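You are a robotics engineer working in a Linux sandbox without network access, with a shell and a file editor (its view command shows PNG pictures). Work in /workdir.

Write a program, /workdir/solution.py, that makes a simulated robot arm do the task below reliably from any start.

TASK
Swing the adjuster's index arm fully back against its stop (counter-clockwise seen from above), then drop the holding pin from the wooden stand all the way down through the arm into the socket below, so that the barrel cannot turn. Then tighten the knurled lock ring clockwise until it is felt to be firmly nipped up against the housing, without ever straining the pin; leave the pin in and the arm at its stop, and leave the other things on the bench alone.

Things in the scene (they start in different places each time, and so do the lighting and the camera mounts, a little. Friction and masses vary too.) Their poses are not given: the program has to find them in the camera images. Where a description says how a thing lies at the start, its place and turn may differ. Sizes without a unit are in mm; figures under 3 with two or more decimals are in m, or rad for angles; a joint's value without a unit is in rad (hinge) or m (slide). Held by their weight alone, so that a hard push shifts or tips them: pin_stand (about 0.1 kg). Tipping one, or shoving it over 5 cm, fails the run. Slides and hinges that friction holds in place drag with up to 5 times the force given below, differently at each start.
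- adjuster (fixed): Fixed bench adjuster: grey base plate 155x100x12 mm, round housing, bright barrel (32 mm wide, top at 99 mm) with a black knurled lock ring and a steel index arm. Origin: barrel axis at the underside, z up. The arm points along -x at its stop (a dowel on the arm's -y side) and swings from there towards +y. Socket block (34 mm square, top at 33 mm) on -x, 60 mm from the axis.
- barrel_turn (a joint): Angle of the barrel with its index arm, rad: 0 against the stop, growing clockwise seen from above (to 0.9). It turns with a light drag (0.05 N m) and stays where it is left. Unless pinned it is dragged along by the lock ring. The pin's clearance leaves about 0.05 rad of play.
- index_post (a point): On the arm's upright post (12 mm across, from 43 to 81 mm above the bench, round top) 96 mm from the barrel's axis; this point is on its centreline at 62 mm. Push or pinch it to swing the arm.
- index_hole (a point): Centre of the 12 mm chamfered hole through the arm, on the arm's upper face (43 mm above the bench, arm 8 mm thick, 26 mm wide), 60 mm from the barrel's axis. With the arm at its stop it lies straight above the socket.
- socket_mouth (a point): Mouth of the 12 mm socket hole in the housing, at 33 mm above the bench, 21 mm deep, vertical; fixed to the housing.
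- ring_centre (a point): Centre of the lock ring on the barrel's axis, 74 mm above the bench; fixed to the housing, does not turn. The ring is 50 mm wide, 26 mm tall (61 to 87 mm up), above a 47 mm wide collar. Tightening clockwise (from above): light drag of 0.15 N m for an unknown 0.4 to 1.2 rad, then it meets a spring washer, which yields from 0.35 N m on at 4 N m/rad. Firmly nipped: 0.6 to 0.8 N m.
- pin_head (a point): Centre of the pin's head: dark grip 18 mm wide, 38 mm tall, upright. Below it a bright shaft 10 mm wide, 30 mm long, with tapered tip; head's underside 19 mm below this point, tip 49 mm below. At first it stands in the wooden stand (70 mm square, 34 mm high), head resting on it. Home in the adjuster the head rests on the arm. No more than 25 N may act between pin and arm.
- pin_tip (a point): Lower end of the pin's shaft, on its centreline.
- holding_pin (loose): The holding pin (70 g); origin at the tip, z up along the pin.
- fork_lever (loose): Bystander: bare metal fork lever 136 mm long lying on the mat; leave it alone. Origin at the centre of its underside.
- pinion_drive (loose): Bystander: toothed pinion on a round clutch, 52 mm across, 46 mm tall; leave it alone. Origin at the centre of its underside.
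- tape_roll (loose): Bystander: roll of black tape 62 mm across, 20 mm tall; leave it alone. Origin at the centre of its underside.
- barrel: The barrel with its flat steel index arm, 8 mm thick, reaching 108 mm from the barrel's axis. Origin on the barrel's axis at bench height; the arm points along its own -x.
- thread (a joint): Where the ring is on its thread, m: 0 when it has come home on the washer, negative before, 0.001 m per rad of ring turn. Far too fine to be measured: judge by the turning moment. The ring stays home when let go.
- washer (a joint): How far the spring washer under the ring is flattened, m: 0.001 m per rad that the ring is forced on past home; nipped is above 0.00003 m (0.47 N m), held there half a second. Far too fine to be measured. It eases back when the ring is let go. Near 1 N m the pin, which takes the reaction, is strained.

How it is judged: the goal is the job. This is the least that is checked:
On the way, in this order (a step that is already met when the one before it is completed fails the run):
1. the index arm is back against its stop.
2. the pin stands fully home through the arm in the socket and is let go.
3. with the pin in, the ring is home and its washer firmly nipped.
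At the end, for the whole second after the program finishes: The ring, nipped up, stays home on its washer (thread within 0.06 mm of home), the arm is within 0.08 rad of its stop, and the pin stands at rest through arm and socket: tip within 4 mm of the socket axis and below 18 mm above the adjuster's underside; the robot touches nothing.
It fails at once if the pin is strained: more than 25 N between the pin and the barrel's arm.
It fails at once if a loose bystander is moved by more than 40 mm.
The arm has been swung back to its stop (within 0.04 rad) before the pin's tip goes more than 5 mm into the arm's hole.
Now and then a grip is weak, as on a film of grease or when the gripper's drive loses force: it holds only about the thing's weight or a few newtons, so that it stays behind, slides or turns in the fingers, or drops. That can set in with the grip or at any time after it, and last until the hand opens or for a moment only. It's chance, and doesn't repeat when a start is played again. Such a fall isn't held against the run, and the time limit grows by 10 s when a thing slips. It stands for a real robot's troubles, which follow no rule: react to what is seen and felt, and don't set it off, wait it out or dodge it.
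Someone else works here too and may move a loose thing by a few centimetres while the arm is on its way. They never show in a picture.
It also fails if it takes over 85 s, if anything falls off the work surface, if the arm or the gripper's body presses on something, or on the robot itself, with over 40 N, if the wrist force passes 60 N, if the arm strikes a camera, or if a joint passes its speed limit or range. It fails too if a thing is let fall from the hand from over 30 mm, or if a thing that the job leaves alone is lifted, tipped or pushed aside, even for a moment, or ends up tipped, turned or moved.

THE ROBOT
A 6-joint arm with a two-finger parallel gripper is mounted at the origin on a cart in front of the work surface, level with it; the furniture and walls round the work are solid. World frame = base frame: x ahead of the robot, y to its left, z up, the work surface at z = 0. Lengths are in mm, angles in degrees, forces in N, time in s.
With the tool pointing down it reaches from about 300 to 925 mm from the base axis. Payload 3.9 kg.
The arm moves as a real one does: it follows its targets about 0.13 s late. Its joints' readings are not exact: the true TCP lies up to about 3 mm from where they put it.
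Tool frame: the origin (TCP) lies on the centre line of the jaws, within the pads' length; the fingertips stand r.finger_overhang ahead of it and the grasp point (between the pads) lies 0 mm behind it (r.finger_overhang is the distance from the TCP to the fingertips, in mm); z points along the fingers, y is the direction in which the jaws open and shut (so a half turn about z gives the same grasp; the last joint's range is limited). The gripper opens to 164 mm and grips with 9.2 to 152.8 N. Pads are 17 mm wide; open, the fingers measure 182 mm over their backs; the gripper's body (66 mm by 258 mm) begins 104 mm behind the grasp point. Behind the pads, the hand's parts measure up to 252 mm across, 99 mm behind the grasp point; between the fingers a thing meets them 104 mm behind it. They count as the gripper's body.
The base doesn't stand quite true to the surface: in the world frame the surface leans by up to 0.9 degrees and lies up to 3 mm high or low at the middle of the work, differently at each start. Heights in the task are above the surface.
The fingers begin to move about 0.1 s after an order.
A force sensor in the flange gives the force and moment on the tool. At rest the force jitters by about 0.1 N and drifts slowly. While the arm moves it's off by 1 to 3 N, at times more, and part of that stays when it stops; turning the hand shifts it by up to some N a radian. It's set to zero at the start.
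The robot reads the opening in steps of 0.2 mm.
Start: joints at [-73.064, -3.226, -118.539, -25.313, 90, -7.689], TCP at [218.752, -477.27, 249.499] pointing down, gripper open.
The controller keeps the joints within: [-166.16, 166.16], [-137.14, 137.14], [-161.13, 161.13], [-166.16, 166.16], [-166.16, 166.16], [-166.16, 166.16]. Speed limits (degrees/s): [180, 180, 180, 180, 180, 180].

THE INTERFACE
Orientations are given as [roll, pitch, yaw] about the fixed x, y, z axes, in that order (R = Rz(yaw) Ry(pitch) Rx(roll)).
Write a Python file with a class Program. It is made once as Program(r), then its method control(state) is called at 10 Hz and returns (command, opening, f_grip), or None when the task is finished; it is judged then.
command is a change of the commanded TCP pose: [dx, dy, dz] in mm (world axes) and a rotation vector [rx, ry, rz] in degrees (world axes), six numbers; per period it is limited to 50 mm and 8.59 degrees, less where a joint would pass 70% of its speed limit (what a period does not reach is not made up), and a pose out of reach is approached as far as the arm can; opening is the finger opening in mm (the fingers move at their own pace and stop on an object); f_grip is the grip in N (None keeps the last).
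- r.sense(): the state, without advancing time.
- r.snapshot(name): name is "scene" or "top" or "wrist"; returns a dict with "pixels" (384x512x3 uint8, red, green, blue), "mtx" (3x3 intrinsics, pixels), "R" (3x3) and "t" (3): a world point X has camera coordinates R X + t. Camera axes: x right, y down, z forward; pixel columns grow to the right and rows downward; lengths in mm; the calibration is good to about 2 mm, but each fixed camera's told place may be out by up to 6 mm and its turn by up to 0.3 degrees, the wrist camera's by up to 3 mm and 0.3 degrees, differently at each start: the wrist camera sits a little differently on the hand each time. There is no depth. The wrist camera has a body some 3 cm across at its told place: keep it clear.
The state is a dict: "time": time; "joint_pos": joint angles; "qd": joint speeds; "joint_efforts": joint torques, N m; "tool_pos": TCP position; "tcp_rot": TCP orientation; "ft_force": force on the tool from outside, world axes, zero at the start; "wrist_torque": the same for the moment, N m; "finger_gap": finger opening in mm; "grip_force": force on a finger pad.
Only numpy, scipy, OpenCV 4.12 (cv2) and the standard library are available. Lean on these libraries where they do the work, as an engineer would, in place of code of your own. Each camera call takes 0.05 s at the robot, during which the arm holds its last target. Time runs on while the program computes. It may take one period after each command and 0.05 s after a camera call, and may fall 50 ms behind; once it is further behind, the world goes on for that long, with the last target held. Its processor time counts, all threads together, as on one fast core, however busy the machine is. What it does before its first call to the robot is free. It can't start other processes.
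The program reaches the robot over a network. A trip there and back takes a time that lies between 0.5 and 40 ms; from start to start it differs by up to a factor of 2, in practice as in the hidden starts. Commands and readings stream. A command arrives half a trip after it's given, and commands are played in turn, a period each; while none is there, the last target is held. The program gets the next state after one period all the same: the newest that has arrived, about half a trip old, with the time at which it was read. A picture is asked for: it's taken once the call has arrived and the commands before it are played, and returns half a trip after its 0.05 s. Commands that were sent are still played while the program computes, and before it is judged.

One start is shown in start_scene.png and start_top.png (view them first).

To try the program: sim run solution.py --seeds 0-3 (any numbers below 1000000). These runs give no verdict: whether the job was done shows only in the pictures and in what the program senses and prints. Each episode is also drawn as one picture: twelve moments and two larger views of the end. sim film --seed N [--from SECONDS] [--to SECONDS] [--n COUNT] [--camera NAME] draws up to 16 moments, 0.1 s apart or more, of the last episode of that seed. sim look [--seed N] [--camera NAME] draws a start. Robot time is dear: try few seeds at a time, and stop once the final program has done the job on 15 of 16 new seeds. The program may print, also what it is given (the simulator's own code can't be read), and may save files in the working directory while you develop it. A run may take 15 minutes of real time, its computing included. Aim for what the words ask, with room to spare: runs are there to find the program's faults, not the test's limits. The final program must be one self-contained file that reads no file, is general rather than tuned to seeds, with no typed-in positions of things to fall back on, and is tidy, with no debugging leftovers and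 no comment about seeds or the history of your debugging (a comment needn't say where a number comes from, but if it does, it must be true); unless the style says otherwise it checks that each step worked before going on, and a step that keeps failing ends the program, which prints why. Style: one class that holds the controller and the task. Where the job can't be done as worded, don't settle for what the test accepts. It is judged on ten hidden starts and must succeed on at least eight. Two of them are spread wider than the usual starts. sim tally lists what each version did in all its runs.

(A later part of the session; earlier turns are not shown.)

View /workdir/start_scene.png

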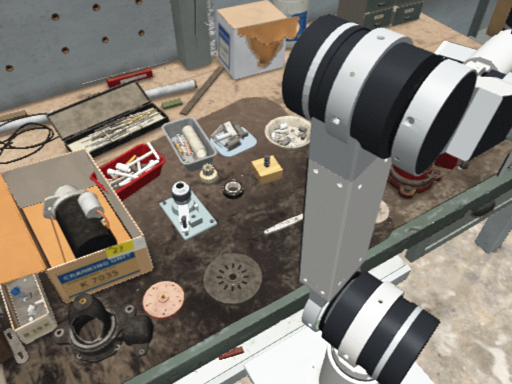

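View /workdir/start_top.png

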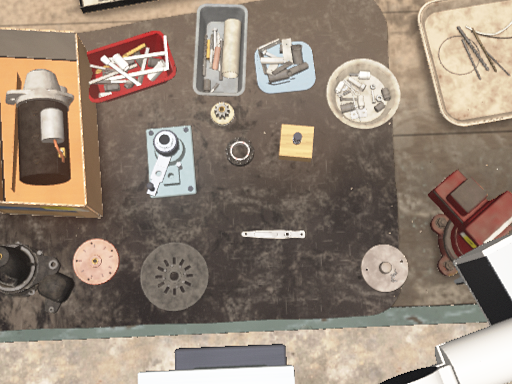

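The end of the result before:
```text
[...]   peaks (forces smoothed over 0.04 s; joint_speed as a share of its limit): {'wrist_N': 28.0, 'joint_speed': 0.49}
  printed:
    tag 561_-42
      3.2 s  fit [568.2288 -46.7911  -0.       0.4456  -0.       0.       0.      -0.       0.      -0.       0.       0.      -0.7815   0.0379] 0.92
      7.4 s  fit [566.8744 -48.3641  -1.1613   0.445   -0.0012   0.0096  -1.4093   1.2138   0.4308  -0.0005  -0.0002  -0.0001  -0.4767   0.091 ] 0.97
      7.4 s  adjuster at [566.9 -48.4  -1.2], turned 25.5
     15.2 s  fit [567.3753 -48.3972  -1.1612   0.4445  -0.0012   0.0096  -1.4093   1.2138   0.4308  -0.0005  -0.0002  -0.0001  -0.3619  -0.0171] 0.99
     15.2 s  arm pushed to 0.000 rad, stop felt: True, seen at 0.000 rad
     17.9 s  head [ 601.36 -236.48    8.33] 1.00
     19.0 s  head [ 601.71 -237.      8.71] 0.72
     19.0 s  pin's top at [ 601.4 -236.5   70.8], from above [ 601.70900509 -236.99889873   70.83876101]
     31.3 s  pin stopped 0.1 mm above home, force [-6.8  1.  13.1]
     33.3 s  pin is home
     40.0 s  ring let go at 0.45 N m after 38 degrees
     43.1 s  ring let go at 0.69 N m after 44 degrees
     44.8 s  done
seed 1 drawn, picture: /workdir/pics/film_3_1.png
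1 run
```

View /workdir/pics/film_3_1.png

```bash
cd /workdir; cat > show.py <<'E'
import pickle,sys,cv2,numpy as np
np.set_printoptions(precision=2,suppress=True,linewidth=200,floatmode='fixed')
l,ims=pickle.load(open(f'd/{sys.argv[1]}.pk','rb'))
for a in sys.argv[2:]:
    t0,t1=map(float,a.split(':'))
    for s in l:
        if t0<=s['time']<=t1: print('%.1f'%s['time'],s['cmd'],s['tool_pos']-s['cmd'],'yaw %.1f %.1f'%(s['yaw'],s['tcp_rot'][2]-s['yaw']),'F',s['f'],'M %.3f gap %.1f g %.1f'%(s['m'],s['finger_gap'],s['grip_force']))
    print()
w=[cv2.putText(cv2.resize(v['pixels'][40:240,140:380,::-1],None,fx=2,fy=2,interpolation=cv2.INTER_CUBIC),'%.1f'%v['time'],(5,20),0,.7,(0,0,255),2) for v in ims if v['wrist']][-12:]
w+=[w[0]*0]*(-len(w)%4)
cv2.imwrite('m.png',np.vstack([np.hstack(w[i:i+4]) for i in range(0,len(w),4)]))
E
python3 show.py 561_-42 11.5:14 20:22 26.5:32 35:43.2
```

View /workdir/m.png

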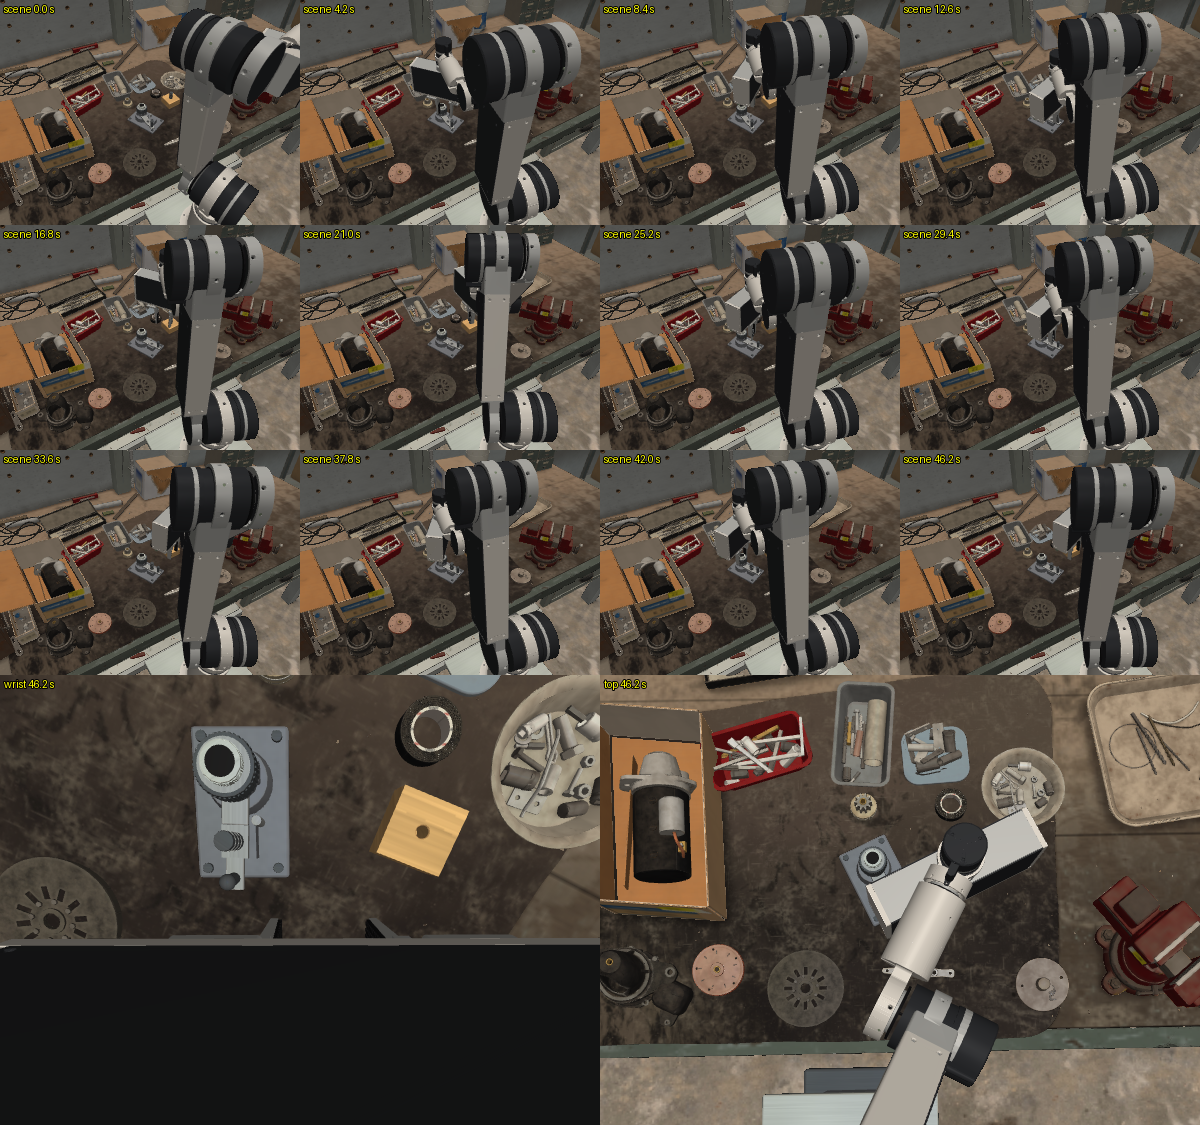

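```text
11.6 [471.95 -65.45  72.78] [-1.92 13.34 -0.21] yaw 19.1 -7.5 F [ 1.81  8.03 -0.56] M 0.141 gap 0.4 g 0.4
11.7 [472.59 -68.71  72.78] [-2.18 10.74 -0.10] yaw 21.0 -6.0 F [ 1.47  7.59 -0.64] M 0.128 gap 0.4 g 0.4
11.8 [473.04 -70.70  72.77] [-2.02  7.87 -0.08] yaw 22.2 -4.3 F [ 1.96  8.46 -0.77] M 0.145 gap 0.4 g 0.4
11.9 [473.20 -71.37  72.77] [-1.55  4.81 -0.07] yaw 22.6 -2.5 F [ 1.30  8.41 -0.39] M 0.123 gap 0.4 g 0.4
12.0 [473.20 -71.37  72.77] [-1.05  2.29 -0.09] yaw 22.6 -1.0 F [ 1.55  8.55 -0.22] M 0.144 gap 0.4 g 0.4
12.1 [473.20 -71.37  72.77] [-0.65  0.91 -0.07] yaw 22.6 -0.3 F [ 0.62  8.46 -0.09] M 0.132 gap 0.4 g 0.4
12.2 [473.20 -71.37  72.77] [-0.39  0.34  0.00] yaw 22.6 -0.1 F [ 0.71  8.59 -0.26] M 0.129 gap 0.4 g 0.4
12.3 [473.20 -71.37  72.77] [-0.18  0.12  0.08] yaw 22.6 -0.0 F [ 0.33  8.89 -0.10] M 0.125 gap 0.4 g 0.4
12.4 [473.20 -71.37  72.77] [-0.10  0.03  0.08] yaw 22.6 0.0 F [ 0.45  8.82 -0.18] M 0.129 gap 0.4 g 0.4
12.5 [473.20 -71.37  72.77] [-0.02 -0.04  0.13] yaw 22.6 0.0 F [ 0.04  8.38 -0.10] M 0.120 gap 0.4 g 0.4
12.6 [473.20 -71.37  72.77] [ 0.01 -0.08  0.15] yaw 22.6 0.0 F [ 0.18 -0.04 -0.04] M 0.007 gap 0.4 g 0.4
12.7 [473.32 -71.84  72.77] [-0.10  0.37  0.15] yaw 22.9 -0.3 F [-0.40  0.02  0.08] M 0.003 gap 0.4 g 0.4
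12.8 [473.44 -72.31  72.77] [-0.21  0.79  0.15] yaw 23.2 -0.5 F [-0.35  0.36  0.24] M -0.004 gap 0.4 g 0.4
12.9 [473.56 -72.78  72.77] [-0.25  0.97  0.15] yaw 23.5 -0.6 F [-0.33  0.20  0.07] M -0.001 gap 0.4 g 0.4
13.0 [473.68 -73.25  72.77] [-0.29  0.98  0.14] yaw 23.8 -0.7 F [0.15 0.19 0.00] M -0.003 gap 0.4 g 0.4
13.1 [473.81 -73.72  72.77] [-0.25  1.01  0.16] yaw 24.1 -0.7 F [-0.26 -0.06 -0.09] M 0.002 gap 0.4 g 0.4
13.2 [473.94 -74.19  72.77] [-0.27  1.01  0.16] yaw 24.3 -0.7 F [-0.53 -0.15 -0.16] M -0.013 gap 0.4 g 0.4
13.3 [474.07 -74.66  72.77] [-0.26  1.00  0.17] yaw 24.6 -0.7 F [-0.05  0.55 -0.19] M -0.009 gap 0.4 g 0.4
13.4 [474.20 -75.13  72.77] [-0.25  1.00  0.17] yaw 24.9 -0.7 F [0.12 0.12 0.05] M -0.002 gap 0.4 g 0.4
13.5 [474.34 -75.59  72.77] [-0.38  1.28  0.06] yaw 25.2 -0.7 F [-1.83  3.92  2.44] M -0.010 gap 0.4 g 2.5
13.6 [473.44 -72.06  72.77] [ 0.49 -2.35 -0.05] yaw 25.2 -0.4 F [-5.00  6.14  5.88] M -0.039 gap 0.4 g 4.2
13.7 [472.55 -68.53  72.78] [ 1.40 -5.92 -0.10] yaw 25.2 -0.1 F [-7.12  6.74  7.92] M -0.048 gap 0.4 g 5.1
13.8 [472.55 -68.53  77.76] [ 1.50 -5.23 -4.98] yaw 25.2 -0.0 F [ 1.10 -0.70  0.02] M 0.022 gap 0.4 g 0.0
13.9 [472.55 -68.53  90.82] [  1.17  -2.67 -17.36] yaw 25.2 -0.0 F [ 0.76  0.30 -1.26] M 0.008 gap 0.4 g 0.0
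14.0 [472.55 -68.53 106.96] [ -0.24  -1.00 -30.33] yaw 25.2 -0.0 F [ 0.05  0.12 -1.81] M 0.001 gap 0.4 g 0.0

20.1 [ 601.36 -236.48   53.84] [ 0.08 -0.10  0.54] yaw -90.0 0.0 F [-2.90 -9.45  0.44] M -0.157 gap 56.0 g 0.0
20.2 [ 601.36 -236.48   53.84] [ 0.23 -0.18  0.50] yaw -90.0 0.0 F [-2.54 -9.22  0.12] M -0.164 gap 56.0 g 0.0
20.3 [ 601.36 -236.48   53.84] [ 0.21 -0.21  0.46] yaw -90.0 -0.0 F [-2.49 -9.11  0.23] M -0.159 gap 56.0 g 0.0
20.4 [ 601.36 -236.48   53.84] [ 0.14 -0.19  0.35] yaw -90.0 -0.0 F [-2.42 -9.47  0.27] M -0.166 gap 56.0 g 0.0
20.5 [ 601.36 -236.48   53.84] [ 0.14 -0.16  0.32] yaw -90.0 -0.0 F [-2.42 -9.45  0.22] M -0.164 gap 56.0 g 0.0
20.6 [ 601.36 -236.48   53.84] [ 0.07 -0.14  0.23] yaw -90.0 -0.0 F [ 0.02 -0.03 -0.01] M 0.008 gap 56.0 g 0.0
20.7 [ 601.36 -236.48   53.84] [ 0.10 -0.12  0.22] yaw -90.0 -0.0 F [ 0.19  0.13 -0.20] M 0.009 gap 56.0 g 0.0
20.8 [ 601.36 -236.48   53.84] [ 0.04 -0.15  0.17] yaw -90.0 0.0 F [ 0.14 -0.14  0.40] M 0.010 gap 49.0 g 0.0
20.9 [ 601.36 -236.48   53.84] [ 0.03 -0.13  0.15] yaw -90.0 -0.0 F [ 0.12 -0.32  0.28] M -0.005 gap 34.9 g 0.0
21.0 [ 601.36 -236.48   53.84] [ 0.09 -0.16  0.21] yaw -90.0 0.0 F [0.23 0.01 0.25] M 0.006 gap 20.2 g 0.0
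21.1 [ 601.36 -236.48   53.84] [ 0.06 -0.14  0.19] yaw -90.0 0.0 F [0.06 0.17 0.31] M 0.004 gap 17.4 g 25.0
21.2 [ 601.36 -236.48   55.55] [ 0.03 -0.16 -1.54] yaw -90.0 -0.0 F [0.10 0.05 0.40] M 0.005 gap 17.4 g 25.0
21.3 [ 601.36 -236.48   60.52] [ 0.06 -0.18 -6.49] yaw -90.0 0.0 F [ 0.11 -0.02  0.35] M 0.001 gap 17.4 g 25.0
21.4 [ 601.36 -236.48   68.27] [ -0.47   0.08 -13.84] yaw -90.0 -0.0 F [ 0.10 -0.10 -1.04] M 0.001 gap 17.4 g 25.0
21.5 [ 601.36 -236.48   78.02] [ -1.20   0.52 -20.36] yaw -90.0 0.0 F [-0.22  0.46 -1.55] M 0.025 gap 17.4 g 25.0
21.6 [ 601.36 -236.48   88.84] [ -0.74   0.24 -23.93] yaw -90.0 -0.0 F [ 0.21 -0.08 -1.51] M -0.003 gap 17.4 g 25.0
21.7 [ 601.36 -236.48   99.65] [ -0.29  -0.00 -25.34] yaw -90.0 -0.0 F [ 0.43 -0.34 -0.54] M -0.004 gap 17.4 g 25.0
21.8 [ 601.36 -236.48  109.41] [ -0.05  -0.19 -24.50] yaw -90.0 -0.0 F [ 0.18  0.40 -0.28] M 0.002 gap 17.4 g 25.0
21.9 [ 601.36 -236.48  117.15] [  0.13  -0.23 -21.42] yaw -90.0 -0.0 F [ 0.09  0.18 -1.26] M 0.013 gap 17.4 g 25.0

26.5 [513.62 -74.15  99.39] [ 0.04 -0.10  2.04] yaw 25.5 0.0 F [-0.36 -0.05 -0.08] M -0.002 gap 17.6 g 12.0
26.6 [513.62 -74.15  98.59] [ 0.03 -0.14  2.06] yaw 25.5 0.0 F [-0.19 -0.22 -0.20] M -0.005 gap 17.6 g 12.0
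26.7 [513.62 -74.15  97.79] [ 0.04 -0.17  2.05] yaw 25.5 0.0 F [-0.43 -0.36  0.40] M 0.004 gap 17.6 g 12.0
26.8 [513.62 -74.15  96.99] [ 0.05 -0.17  2.08] yaw 25.5 0.0 F [ 0.08 -0.58  0.59] M -0.014 gap 17.6 g 12.0
26.9 [513.62 -74.15  96.19] [ 0.05 -0.14  2.09] yaw 25.5 0.0 F [-0.08 -0.43  0.35] M -0.003 gap 17.6 g 12.0
27.0 [513.62 -74.15  95.39] [ 0.03 -0.15  2.05] yaw 25.5 0.0 F [-0.24  0.01  0.03] M -0.003 gap 17.6 g 12.0
27.1 [513.62 -74.15  94.59] [ 0.07 -0.13  2.10] yaw 25.5 0.0 F [-0.14 -0.62  0.22] M -0.017 gap 17.6 g 12.0
27.2 [513.62 -74.15  93.79] [ 0.04 -0.12  2.05] yaw 25.5 0.0 F [-0.09 -0.64 -0.18] M -0.005 gap 17.6 g 12.0
27.3 [513.62 -74.15  92.99] [ 0.05 -0.15  2.07] yaw 25.5 0.0 F [-0.11 -0.48 -0.23] M 0.001 gap 17.6 g 12.0
27.4 [513.62 -74.15  92.19] [ 0.06 -0.14  2.08] yaw 25.5 0.0 F [-0.34  0.18  0.12] M 0.007 gap 17.6 g 12.0
27.5 [513.62 -74.15  91.39] [ 0.06 -0.15  2.08] yaw 25.5 0.0 F [ 0.02 -0.31  0.18] M -0.007 gap 17.6 g 12.0
27.6 [513.62 -74.15  90.59] [ 0.06 -0.16  2.08] yaw 25.5 0.0 F [ 0.04 -0.10  0.26] M -0.006 gap 17.6 g 12.0
27.7 [513.62 -74.15  89.79] [ 0.02 -0.15  2.05] yaw 25.5 0.0 F [ 0.08 -0.08  0.34] M -0.005 gap 17.6 g 12.0
27.8 [513.62 -74.15  88.99] [ 0.05 -0.14  2.07] yaw 25.5 0.0 F [-0.30  0.22  0.63] M 0.002 gap 17.6 g 12.0
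27.9 [513.62 -74.15  88.19] [ 0.04 -0.16  2.05] yaw 25.5 0.0 F [-0.14  0.18  0.06] M 0.003 gap 17.6 g 12.0
28.0 [513.62 -74.15  87.39] [ 0.05 -0.13  2.08] yaw 25.5 0.0 F [0.11 0.03 0.41] M 0.006 gap 17.6 g 12.0
28.1 [513.62 -74.15  86.59] [ 0.05 -0.15  2.08] yaw 25.5 0.0 F [ 0.20 -0.15  0.40] M -0.007 gap 17.6 g 12.0
28.2 [513.62 -74.15  85.79] [ 0.02 -0.15  2.07] yaw 25.5 0.0 F [0.43 0.17 0.12] M -0.000 gap 17.6 g 12.0
28.3 [513.62 -74.15  84.99] [ 0.04 -0.15  2.07] yaw 25.5 0.0 F [ 0.09 -0.02  0.19] M -0.011 gap 17.6 g 12.0
28.4 [513.62 -74.15  84.19] [ 0.03 -0.13  2.05] yaw 25.5 0.0 F [ 0.36 -0.54 -0.01] M -0.013 gap 17.6 g 12.0
28.5 [513.62 -74.15  83.39] [ 0.05 -0.15  2.07] yaw 25.5 0.0 F [ 0.17 -0.53  0.53] M -0.013 gap 17.6 g 12.0
28.6 [513.62 -74.15  82.59] [ 0.05 -0.12  2.08] yaw 25.5 0.0 F [ 0.17 -0.55  0.29] M -0.012 gap 17.6 g 12.0
28.7 [513.62 -74.15  81.79] [ 0.04 -0.16  2.07] yaw 25.5 0.0 F [-0.19 -0.15 -0.28] M -0.003 gap 17.6 g 12.0
28.8 [513.62 -74.15  80.99] [ 0.04 -0.15  2.05] yaw 25.5 0.0 F [ 0.21 -0.56  0.14] M -0.005 gap 17.6 g 12.0
28.9 [513.62 -74.15  80.19] [ 0.03 -0.14  2.07] yaw 25.5 0.0 F [-0.04 -0.17 -0.03] M -0.015 gap 17.6 g 12.0
29.0 [513.62 -74.15  79.39] [ 0.05 -0.13  2.08] yaw 25.5 0.0 F [0.22 0.35 0.34] M -0.007 gap 17.6 g 12.0
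29.1 [513.62 -74.15  78.59] [ 0.05 -0.15  2.07] yaw 25.5 0.0 F [ 0.23  0.33 -0.11] M 0.011 gap 17.6 g 12.0
29.2 [513.62 -74.15  77.79] [ 0.02 -0.11  2.04] yaw 25.5 0.0 F [ 0.09  0.20 -0.02] M 0.004 gap 17.6 g 12.0
29.3 [513.62 -74.15  76.99] [ 0.04 -0.14  2.06] yaw 25.5 0.0 F [-0.48 -0.12  0.47] M 0.004 gap 17.6 g 12.0
29.4 [513.62 -74.15  76.19] [ 0.02 -0.15  2.05] yaw 25.5 0.0 F [-0.45  0.20  0.13] M -0.017 gap 17.6 g 12.0
29.5 [513.62 -74.15  75.39] [ 0.04 -0.12  2.08] yaw 25.5 0.0 F [-0.13  0.17  0.49] M -0.004 gap 17.6 g 12.0
29.6 [513.62 -74.15  74.59] [-0.00 -0.10  2.03] yaw 25.5 0.0 F [ 0.01 -0.11  0.59] M 0.003 gap 17.6 g 12.0
29.7 [513.62 -74.15  73.79] [ 0.03 -0.12  2.05] yaw 25.5 0.0 F [ 0.00 -0.22  0.53] M -0.005 gap 17.6 g 12.0
29.8 [513.62 -74.15  72.99] [ 0.03 -0.14  2.04] yaw 25.5 0.0 F [-0.70 -0.29  0.16] M -0.018 gap 17.6 g 12.0
29.9 [513.62 -74.15  72.19] [ 0.03 -0.14  2.06] yaw 25.5 0.0 F [-0.14 -0.28  0.13] M 0.006 gap 17.6 g 12.0
30.0 [513.62 -74.15  71.39] [ 0.02 -0.13  2.05] yaw 25.5 0.0 F [-0.33  0.04  0.68] M -0.003 gap 17.6 g 12.0
30.1 [513.62 -74.15  70.59] [ 0.04 -0.13  2.07] yaw 25.5 0.0 F [-1.00 -0.35  0.72] M 0.007 gap 17.6 g 12.0
30.2 [513.62 -74.15  69.79] [ 0.03 -0.14  2.05] yaw 25.5 0.0 F [-0.49  0.25 -0.09] M 0.002 gap 17.6 g 12.0
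30.3 [513.62 -74.15  68.99] [ 0.01 -0.17  2.06] yaw 25.5 0.0 F [-0.85  0.10  0.26] M 0.008 gap 17.6 g 12.0
30.4 [513.62 -74.15  68.19] [ 0.03 -0.18  2.09] yaw 25.5 0.0 F [-0.29  0.42  0.35] M 0.011 gap 17.6 g 12.0
30.5 [513.62 -74.15  67.39] [ 0.04 -0.13  2.07] yaw 25.5 0.0 F [0.05 0.27 0.14] M 0.001 gap 17.6 g 12.0
30.6 [513.62 -74.15  66.59] [ 0.05 -0.13  2.07] yaw 25.5 0.0 F [-0.41  0.56  0.56] M 0.003 gap 17.6 g 12.0
30.7 [513.62 -74.15  65.79] [ 0.02 -0.11  2.06] yaw 25.5 0.0 F [-0.64  0.29  0.52] M 0.002 gap 17.6 g 12.0
30.8 [513.62 -74.15  64.99] [-0.00 -0.14  2.05] yaw 25.5 0.0 F [-0.59 -0.09  0.74] M 0.017 gap 17.6 g 12.0
30.9 [513.62 -74.15  64.19] [ 0.07 -0.14  2.10] yaw 25.5 0.0 F [-0.07 -0.09  0.26] M -0.002 gap 17.6 g 12.0
31.0 [513.62 -74.15  63.39] [ 0.00 -0.12  2.04] yaw 25.5 0.0 F [-0.55 -0.18  0.36] M -0.002 gap 17.6 g 12.0
31.1 [513.62 -74.15  62.59] [ 0.05 -0.13  2.06] yaw 25.5 0.0 F [-0.63  0.10 -0.01] M 0.005 gap 17.6 g 12.0
31.2 [513.62 -74.15  61.79] [ 0.05 -0.14  2.07] yaw 25.5 0.0 F [-0.80  0.21  0.26] M -0.012 gap 17.6 g 12.0
31.3 [513.62 -74.15  61.79] [ 0.47 -0.24  1.72] yaw 25.5 0.0 F [-6.79  1.00 13.14] M -0.015 gap 17.6 g 12.0
31.4 [513.62 -74.15  61.79] [ 0.87 -0.31  1.53] yaw 25.5 0.0 F [-9.05  2.18 19.45] M -0.010 gap 17.6 g 12.0
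31.5 [513.62 -74.15  61.79] [ 0.46 -0.13  0.66] yaw 25.5 0.0 F [-0.47 -0.38  0.59] M -0.011 gap 24.7 g 0.0
31.6 [513.62 -74.15  61.79] [ 0.24 -0.05  0.30] yaw 25.5 0.0 F [-0.62 -0.59  1.03] M -0.012 gap 36.9 g 0.0
31.7 [513.62 -74.15  67.83] [ 0.17 -0.04 -5.81] yaw 25.5 0.0 F [-0.34 -0.20  0.59] M -0.005 gap 39.7 g 0.0
31.8 [513.62 -74.15  83.63] [ -0.04   0.01 -21.54] yaw 25.5 0.0 F [-0.25 -0.26 -0.15] M -0.010 gap 39.9 g 0.0
31.9 [513.62 -74.15 103.16] [ -1.45   0.44 -37.72] yaw 25.5 0.0 F [-0.15  0.33 -2.47] M -0.008 gap 39.9 g 0.0

35.1 [568.11 -48.31  74.84] [-0.02 -0.37  1.69] yaw 70.5 -0.0 F [-4.07  2.04 -0.03] M -0.007 gap 66.0 g 0.0
35.2 [568.11 -48.31  74.84] [ 0.09 -0.32  0.57] yaw 70.5 -0.0 F [-3.70  2.16  1.04] M 0.013 gap 66.0 g 0.0
35.3 [568.11 -48.31  74.84] [ 0.18 -0.26  0.41] yaw 70.5 -0.0 F [-3.89  2.26  1.33] M -0.002 gap 66.0 g 0.0
35.4 [568.11 -48.31  74.84] [ 0.17 -0.21  0.39] yaw 70.5 -0.0 F [-3.69  2.23  1.19] M 0.014 gap 66.0 g 0.0
35.5 [568.11 -48.31  74.84] [ 0.10 -0.21  0.29] yaw 70.5 0.0 F [-4.10  2.20  1.26] M 0.004 gap 66.0 g 0.0
35.6 [568.11 -48.31  74.84] [ 0.08 -0.16  0.23] yaw 70.5 0.0 F [-4.02  2.27  1.23] M 0.011 gap 66.0 g 0.0
35.7 [568.11 -48.31  74.84] [ 0.06 -0.19  0.21] yaw 70.5 0.0 F [-0.17 -0.04 -0.03] M -0.004 gap 66.0 g 0.0
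35.8 [568.11 -48.31  74.84] [ 0.03 -0.16  0.17] yaw 70.5 0.0 F [ 0.01 -0.12 -0.33] M -0.002 gap 66.0 g 0.0
35.9 [568.11 -48.31  74.84] [ 0.04 -0.13  0.16] yaw 70.5 0.0 F [ 0.05 -0.05  0.10] M 0.012 gap 59.0 g 0.0
36.0 [568.11 -48.31  74.84] [-0.25  0.14 -0.01] yaw 70.5 0.0 F [-15.67   2.66  22.89] M -0.008 gap 49.5 g 60.0
36.1 [568.03 -48.29  74.95] [-0.19  0.09 -0.14] yaw 69.3 1.2 F [-15.96   2.30  22.98] M -0.017 gap 49.5 g 60.0
36.2 [567.95 -48.28  75.06] [-0.12  0.12 -0.27] yaw 68.1 2.4 F [-15.97   2.16  22.74] M 0.076 gap 49.5 g 60.0
36.3 [567.87 -48.27  75.16] [-0.07  0.13 -0.35] yaw 66.9 2.8 F [-15.72   2.26  19.91] M 0.053 gap 49.5 g 60.0
36.4 [567.80 -48.26  75.25] [-0.00  0.10 -0.35] yaw 65.7 2.9 F [-13.52   1.40  17.59] M 0.066 gap 49.5 g 60.0
36.5 [567.74 -48.26  75.32] [ 0.01  0.09 -0.39] yaw 64.5 3.0 F [-11.70   0.79  14.00] M 0.143 gap 49.5 g 60.0
36.6 [567.69 -48.26  75.38] [ 0.03  0.09 -0.40] yaw 63.3 3.0 F [-9.74  0.25 11.81] M 0.130 gap 49.5 g 59.9
36.7 [567.65 -48.26  75.43] [ 0.04  0.08 -0.42] yaw 62.1 3.0 F [-8.40 -0.44  9.96] M 0.148 gap 49.5 g 59.9
36.8 [567.62 -48.26  75.47] [ 0.04  0.12 -0.46] yaw 60.9 3.0 F [-6.65 -0.12  7.83] M 0.156 gap 49.5 g 59.9
36.9 [567.59 -48.27  75.50] [ 0.04  0.10 -0.47] yaw 59.7 3.0 F [-6.25 -0.59  6.97] M 0.161 gap 49.5 g 59.9
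37.0 [567.56 -48.27  75.53] [ 0.03  0.12 -0.51] yaw 58.5 3.0 F [-5.20 -0.88  5.96] M 0.153 gap 49.5 g 59.9
37.1 [567.54 -48.27  75.56] [ 0.03  0.08 -0.50] yaw 57.3 3.0 F [-4.12 -1.05  5.05] M 0.139 gap 49.5 g 59.9
37.2 [567.53 -48.28  75.58] [ 0.05  0.10 -0.49] yaw 56.1 3.0 F [-3.18 -0.82  3.38] M 0.155 gap 49.5 g 59.9
37.3 [567.52 -48.28  75.58] [ 0.03  0.10 -0.46] yaw 54.9 3.0 F [-1.89 -1.06  1.74] M 0.152 gap 49.5 g 59.8
37.4 [567.52 -48.29  75.57] [-0.04  0.07 -0.38] yaw 53.7 2.9 F [ 0.90 -1.24 -2.94] M 0.169 gap 49.5 g 59.8
37.5 [567.54 -48.30  75.54] [-0.12  0.06 -0.33] yaw 52.5 2.9 F [ 3.30 -2.55 -5.95] M 0.163 gap 49.5 g 59.8
37.6 [567.56 -48.32  75.50] [-0.17  0.06 -0.25] yaw 51.3 2.9 F [ 4.74 -2.84 -8.90] M 0.162 gap 49.5 g 59.8
37.7 [567.59 -48.33  75.44] [-0.23  0.03 -0.16] yaw 50.1 2.9 F [  5.67  -2.85 -10.33] M 0.168 gap 49.5 g 59.8
37.8 [567.62 -48.35  75.39] [-0.28  0.08 -0.11] yaw 48.9 2.9 F [  6.01  -3.24 -11.24] M 0.150 gap 49.5 g 59.8
37.9 [567.65 -48.37  75.33] [-0.30  0.08 -0.05] yaw 47.7 2.9 F [  5.73  -3.57 -11.21] M 0.168 gap 49.5 g 59.8
38.0 [567.68 -48.38  75.28] [-0.35  0.06 -0.00] yaw 46.5 2.9 F [  6.00  -2.69 -11.05] M 0.173 gap 49.5 g 59.8
38.1 [567.71 -48.39  75.22] [-0.36  0.08  0.07] yaw 45.3 2.9 F [  6.00  -2.55 -11.01] M 0.165 gap 49.5 g 59.8
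38.2 [567.74 -48.40  75.17] [-0.40  0.03  0.11] yaw 44.1 2.9 F [  5.90  -2.21 -10.44] M 0.168 gap 49.5 g 59.8
38.3 [567.77 -48.41  75.12] [-0.43  0.04  0.18] yaw 42.9 2.9 F [  7.44  -2.18 -10.82] M 0.168 gap 49.5 g 59.8
38.4 [567.81 -48.43  75.06] [-0.47  0.02  0.23] yaw 41.7 2.9 F [  6.52  -2.42 -10.67] M 0.148 gap 49.5 g 59.8
38.5 [567.84 -48.44  75.00] [-0.48  0.02  0.29] yaw 40.5 2.9 F [  5.84  -2.02 -11.72] M 0.162 gap 49.5 g 59.8
38.6 [567.86 -48.44  74.95] [-0.44 -0.00  0.31] yaw 39.3 2.9 F [ 4.45 -1.31 -9.68] M 0.166 gap 49.5 g 59.8
38.7 [567.87 -48.45  74.92] [-0.39 -0.01  0.28] yaw 38.1 2.9 F [ 2.32 -0.96 -6.25] M 0.152 gap 49.5 g 59.8
38.8 [567.87 -48.45  74.91] [-0.35 -0.00  0.25] yaw 36.9 2.9 F [ 0.61 -0.53 -3.14] M 0.166 gap 49.5 g 59.8
38.9 [567.87 -48.46  74.90] [-0.27  0.01  0.23] yaw 35.7 2.9 F [-0.92 -1.19 -1.20] M 0.157 gap 49.5 g 59.8
39.0 [567.86 -48.46  74.90] [-0.17 -0.02  0.21] yaw 34.5 2.9 F [-2.56 -0.53  0.61] M 0.151 gap 49.5 g 59.8
39.1 [567.84 -48.46  74.91] [-0.15 -0.02  0.21] yaw 33.3 2.9 F [-2.86 -0.55  1.28] M 0.162 gap 49.5 g 59.8
39.2 [567.83 -48.47  74.92] [-0.14  0.00  0.20] yaw 32.1 2.9 F [-2.48 -0.94  1.16] M 0.374 gap 49.5 g 59.8
39.3 [567.83 -48.47  74.92] [-0.10 -0.04  0.25] yaw 32.1 1.7 F [-2.69 -1.71  0.40] M 0.445 gap 49.5 g 59.8
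39.4 [567.83 -48.47  74.92] [-0.10 -0.02  0.22] yaw 32.1 0.6 F [-1.99 -1.68  0.51] M 0.505 gap 49.5 g 59.8
39.5 [567.83 -48.47  74.92] [0.61 0.09 0.69] yaw 32.1 0.1 F [ 3.62 -1.58 -0.36] M -0.004 gap 56.6 g 0.0
39.6 [567.83 -48.47  74.92] [0.77 0.01 0.82] yaw 32.1 0.0 F [ 3.23 -1.55 -0.40] M -0.005 gap 64.7 g 0.0
39.7 [567.83 -48.47  74.92] [0.74 0.01 0.76] yaw 32.1 -0.0 F [ 3.18 -1.63 -0.27] M -0.001 gap 65.8 g 0.0
39.8 [567.83 -48.47  74.92] [0.74 0.02 0.72] yaw 32.1 -0.0 F [ 3.30 -1.68 -0.39] M -0.004 gap 66.0 g 0.0
39.9 [567.83 -48.47  74.92] [ 0.74 -0.03  0.69] yaw 32.1 -0.0 F [ 2.92 -1.70 -0.58] M -0.009 gap 66.0 g 0.0
40.0 [567.83 -48.47  74.92] [ 0.61 -0.11  0.58] yaw 32.1 -0.0 F [ 0.06 -0.10  0.10] M 0.001 gap 66.0 g 0.0
40.1 [567.83 -48.47  74.92] [ 0.53 -0.16  0.54] yaw 32.1 -0.0 F [ 0.11 -0.02 -0.09] M -0.002 gap 66.0 g 0.0
40.2 [567.83 -48.47  74.92] [ 0.43 -0.16  0.43] yaw 32.1 -0.0 F [0.12 0.17 0.12] M -0.004 gap 66.0 g 0.0
40.3 [567.83 -48.47  74.92] [ 0.40 -0.20  0.43] yaw 32.1 -0.0 F [ 0.13 -0.35 -0.11] M 0.002 gap 66.0 g 0.0
40.4 [567.83 -48.47  74.92] [ 0.42 -0.26  0.45] yaw 32.1 -0.0 F [-0.06  0.13  0.20] M 0.020 gap 66.0 g 0.0
40.5 [567.83 -48.47  74.92] [ 0.37 -0.21  0.38] yaw 32.1 -0.0 F [-0.22  0.14  0.09] M 0.011 gap 59.0 g 0.0
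40.6 [567.83 -48.47  74.92] [0.29 0.26 0.30] yaw 32.1 -0.0 F [-6.54  2.72 13.05] M 0.064 gap 49.5 g 59.9
40.7 [567.79 -48.45  74.98] [0.32 0.27 0.22] yaw 30.9 1.2 F [-6.93  3.78 13.36] M 0.050 gap 49.5 g 59.9
40.8 [567.76 -48.43  75.05] [0.36 0.23 0.17] yaw 29.7 2.3 F [-6.77  3.89 13.23] M 0.145 gap 49.5 g 59.9
40.9 [567.73 -48.41  75.12] [0.40 0.22 0.11] yaw 28.5 2.8 F [-6.43  3.90 13.11] M 0.362 gap 49.5 g 59.9
41.0 [567.70 -48.39  75.18] [0.40 0.18 0.03] yaw 27.3 2.9 F [-5.57  3.39 13.21] M 0.419 gap 49.5 g 59.9
41.1 [567.67 -48.37  75.25] [ 0.43  0.08 -0.02] yaw 26.8 2.3 F [-6.00  3.34 12.83] M 0.503 gap 49.5 g 59.9
41.2 [567.64 -48.36  75.30] [ 0.44  0.11 -0.08] yaw 26.5 1.5 F [-5.12  2.81 10.89] M 0.580 gap 49.5 g 59.9
41.3 [567.62 -48.35  75.35] [ 0.46  0.03 -0.08] yaw 26.4 0.8 F [-4.48  2.86 10.21] M 0.632 gap 49.5 g 59.9
41.4 [567.60 -48.33  75.40] [ 0.44  0.03 -0.13] yaw 26.3 0.5 F [-4.22  2.73  9.23] M 0.654 gap 49.5 g 59.9
41.5 [567.58 -48.32  75.44] [ 0.44  0.04 -0.17] yaw 26.2 0.4 F [-3.87  2.35  8.21] M 0.670 gap 49.5 g 59.9
41.6 [567.57 -48.31  75.47] [ 0.45 -0.02 -0.16] yaw 26.3 0.2 F [-3.11  2.68  6.96] M 0.695 gap 49.5 g 59.9
41.7 [567.55 -48.30  75.50] [ 0.43 -0.03 -0.19] yaw 26.2 0.2 F [-2.37  2.44  6.25] M 0.682 gap 49.5 g 59.9
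41.8 [567.54 -48.28  75.53] [ 0.43 -0.05 -0.18] yaw 26.3 0.1 F [-2.02  2.45  5.38] M 0.697 gap 49.5 g 59.9
41.9 [567.54 -48.27  75.55] [ 0.42 -0.08 -0.20] yaw 26.1 0.2 F [-1.13  2.19  4.70] M 0.677 gap 49.5 g 59.9
42.0 [567.54 -48.26  75.57] [ 0.30 -0.08 -0.18] yaw 26.3 0.0 F [1.02 2.25 2.02] M 0.711 gap 49.5 g 59.9
42.1 [567.56 -48.25  75.56] [ 0.20 -0.12 -0.13] yaw 26.3 -0.0 F [ 3.02  2.23 -0.85] M 0.700 gap 49.5 g 59.9
42.2 [567.58 -48.24  75.54] [ 0.10 -0.15 -0.08] yaw 26.3 -0.0 F [ 4.90  1.92 -3.45] M 0.701 gap 49.5 g 59.9
42.3 [567.61 -48.23  75.52] [ 0.03 -0.16 -0.04] yaw 26.3 -0.0 F [ 5.69  2.03 -4.35] M 0.702 gap 49.5 g 59.9
42.4 [567.61 -48.23  75.52] [ 0.04 -0.17 -0.03] yaw 26.3 -0.0 F [ 5.48  1.70 -4.63] M 0.696 gap 49.5 g 59.9
42.5 [567.61 -48.23  75.52] [ 0.03 -0.16 -0.04] yaw 26.3 -0.0 F [ 5.84  2.01 -4.61] M 0.696 gap 49.5 g 59.9
42.6 [567.61 -48.23  75.52] [-0.42 -0.58 -0.29] yaw 26.3 -0.1 F [ 0.73 -0.42 -0.06] M 0.005 gap 56.6 g 0.0
42.7 [567.61 -48.23  75.52] [-0.44 -0.56 -0.21] yaw 26.3 -0.1 F [ 0.35 -0.28 -0.25] M -0.002 gap 64.7 g 0.0
42.8 [567.61 -48.23  75.52] [-0.39 -0.60 -0.13] yaw 26.3 -0.1 F [ 0.31 -0.36 -0.62] M -0.008 gap 65.8 g 0.0
42.9 [567.61 -48.23  75.52] [-0.41 -0.60 -0.12] yaw 26.3 -0.1 F [ 0.28 -0.53 -0.20] M 0.005 gap 66.0 g 0.0
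43.0 [567.61 -48.23  75.52] [-0.42 -0.59 -0.12] yaw 26.3 -0.0 F [ 0.56 -0.21 -0.16] M 0.001 gap 66.0 g 0.0
43.1 [567.61 -48.23  80.25] [-0.40 -0.61 -4.82] yaw 26.3 -0.0 F [-0.05 -0.01 -0.07] M 0.001 gap 66.0 g 0.0
43.2 [567.61 -48.23  92.62] [ -0.58  -0.57 -16.91] yaw 26.3 -0.0 F [ 0.30  0.44 -0.47] M 0.001 gap 66.0 g 0.0
```

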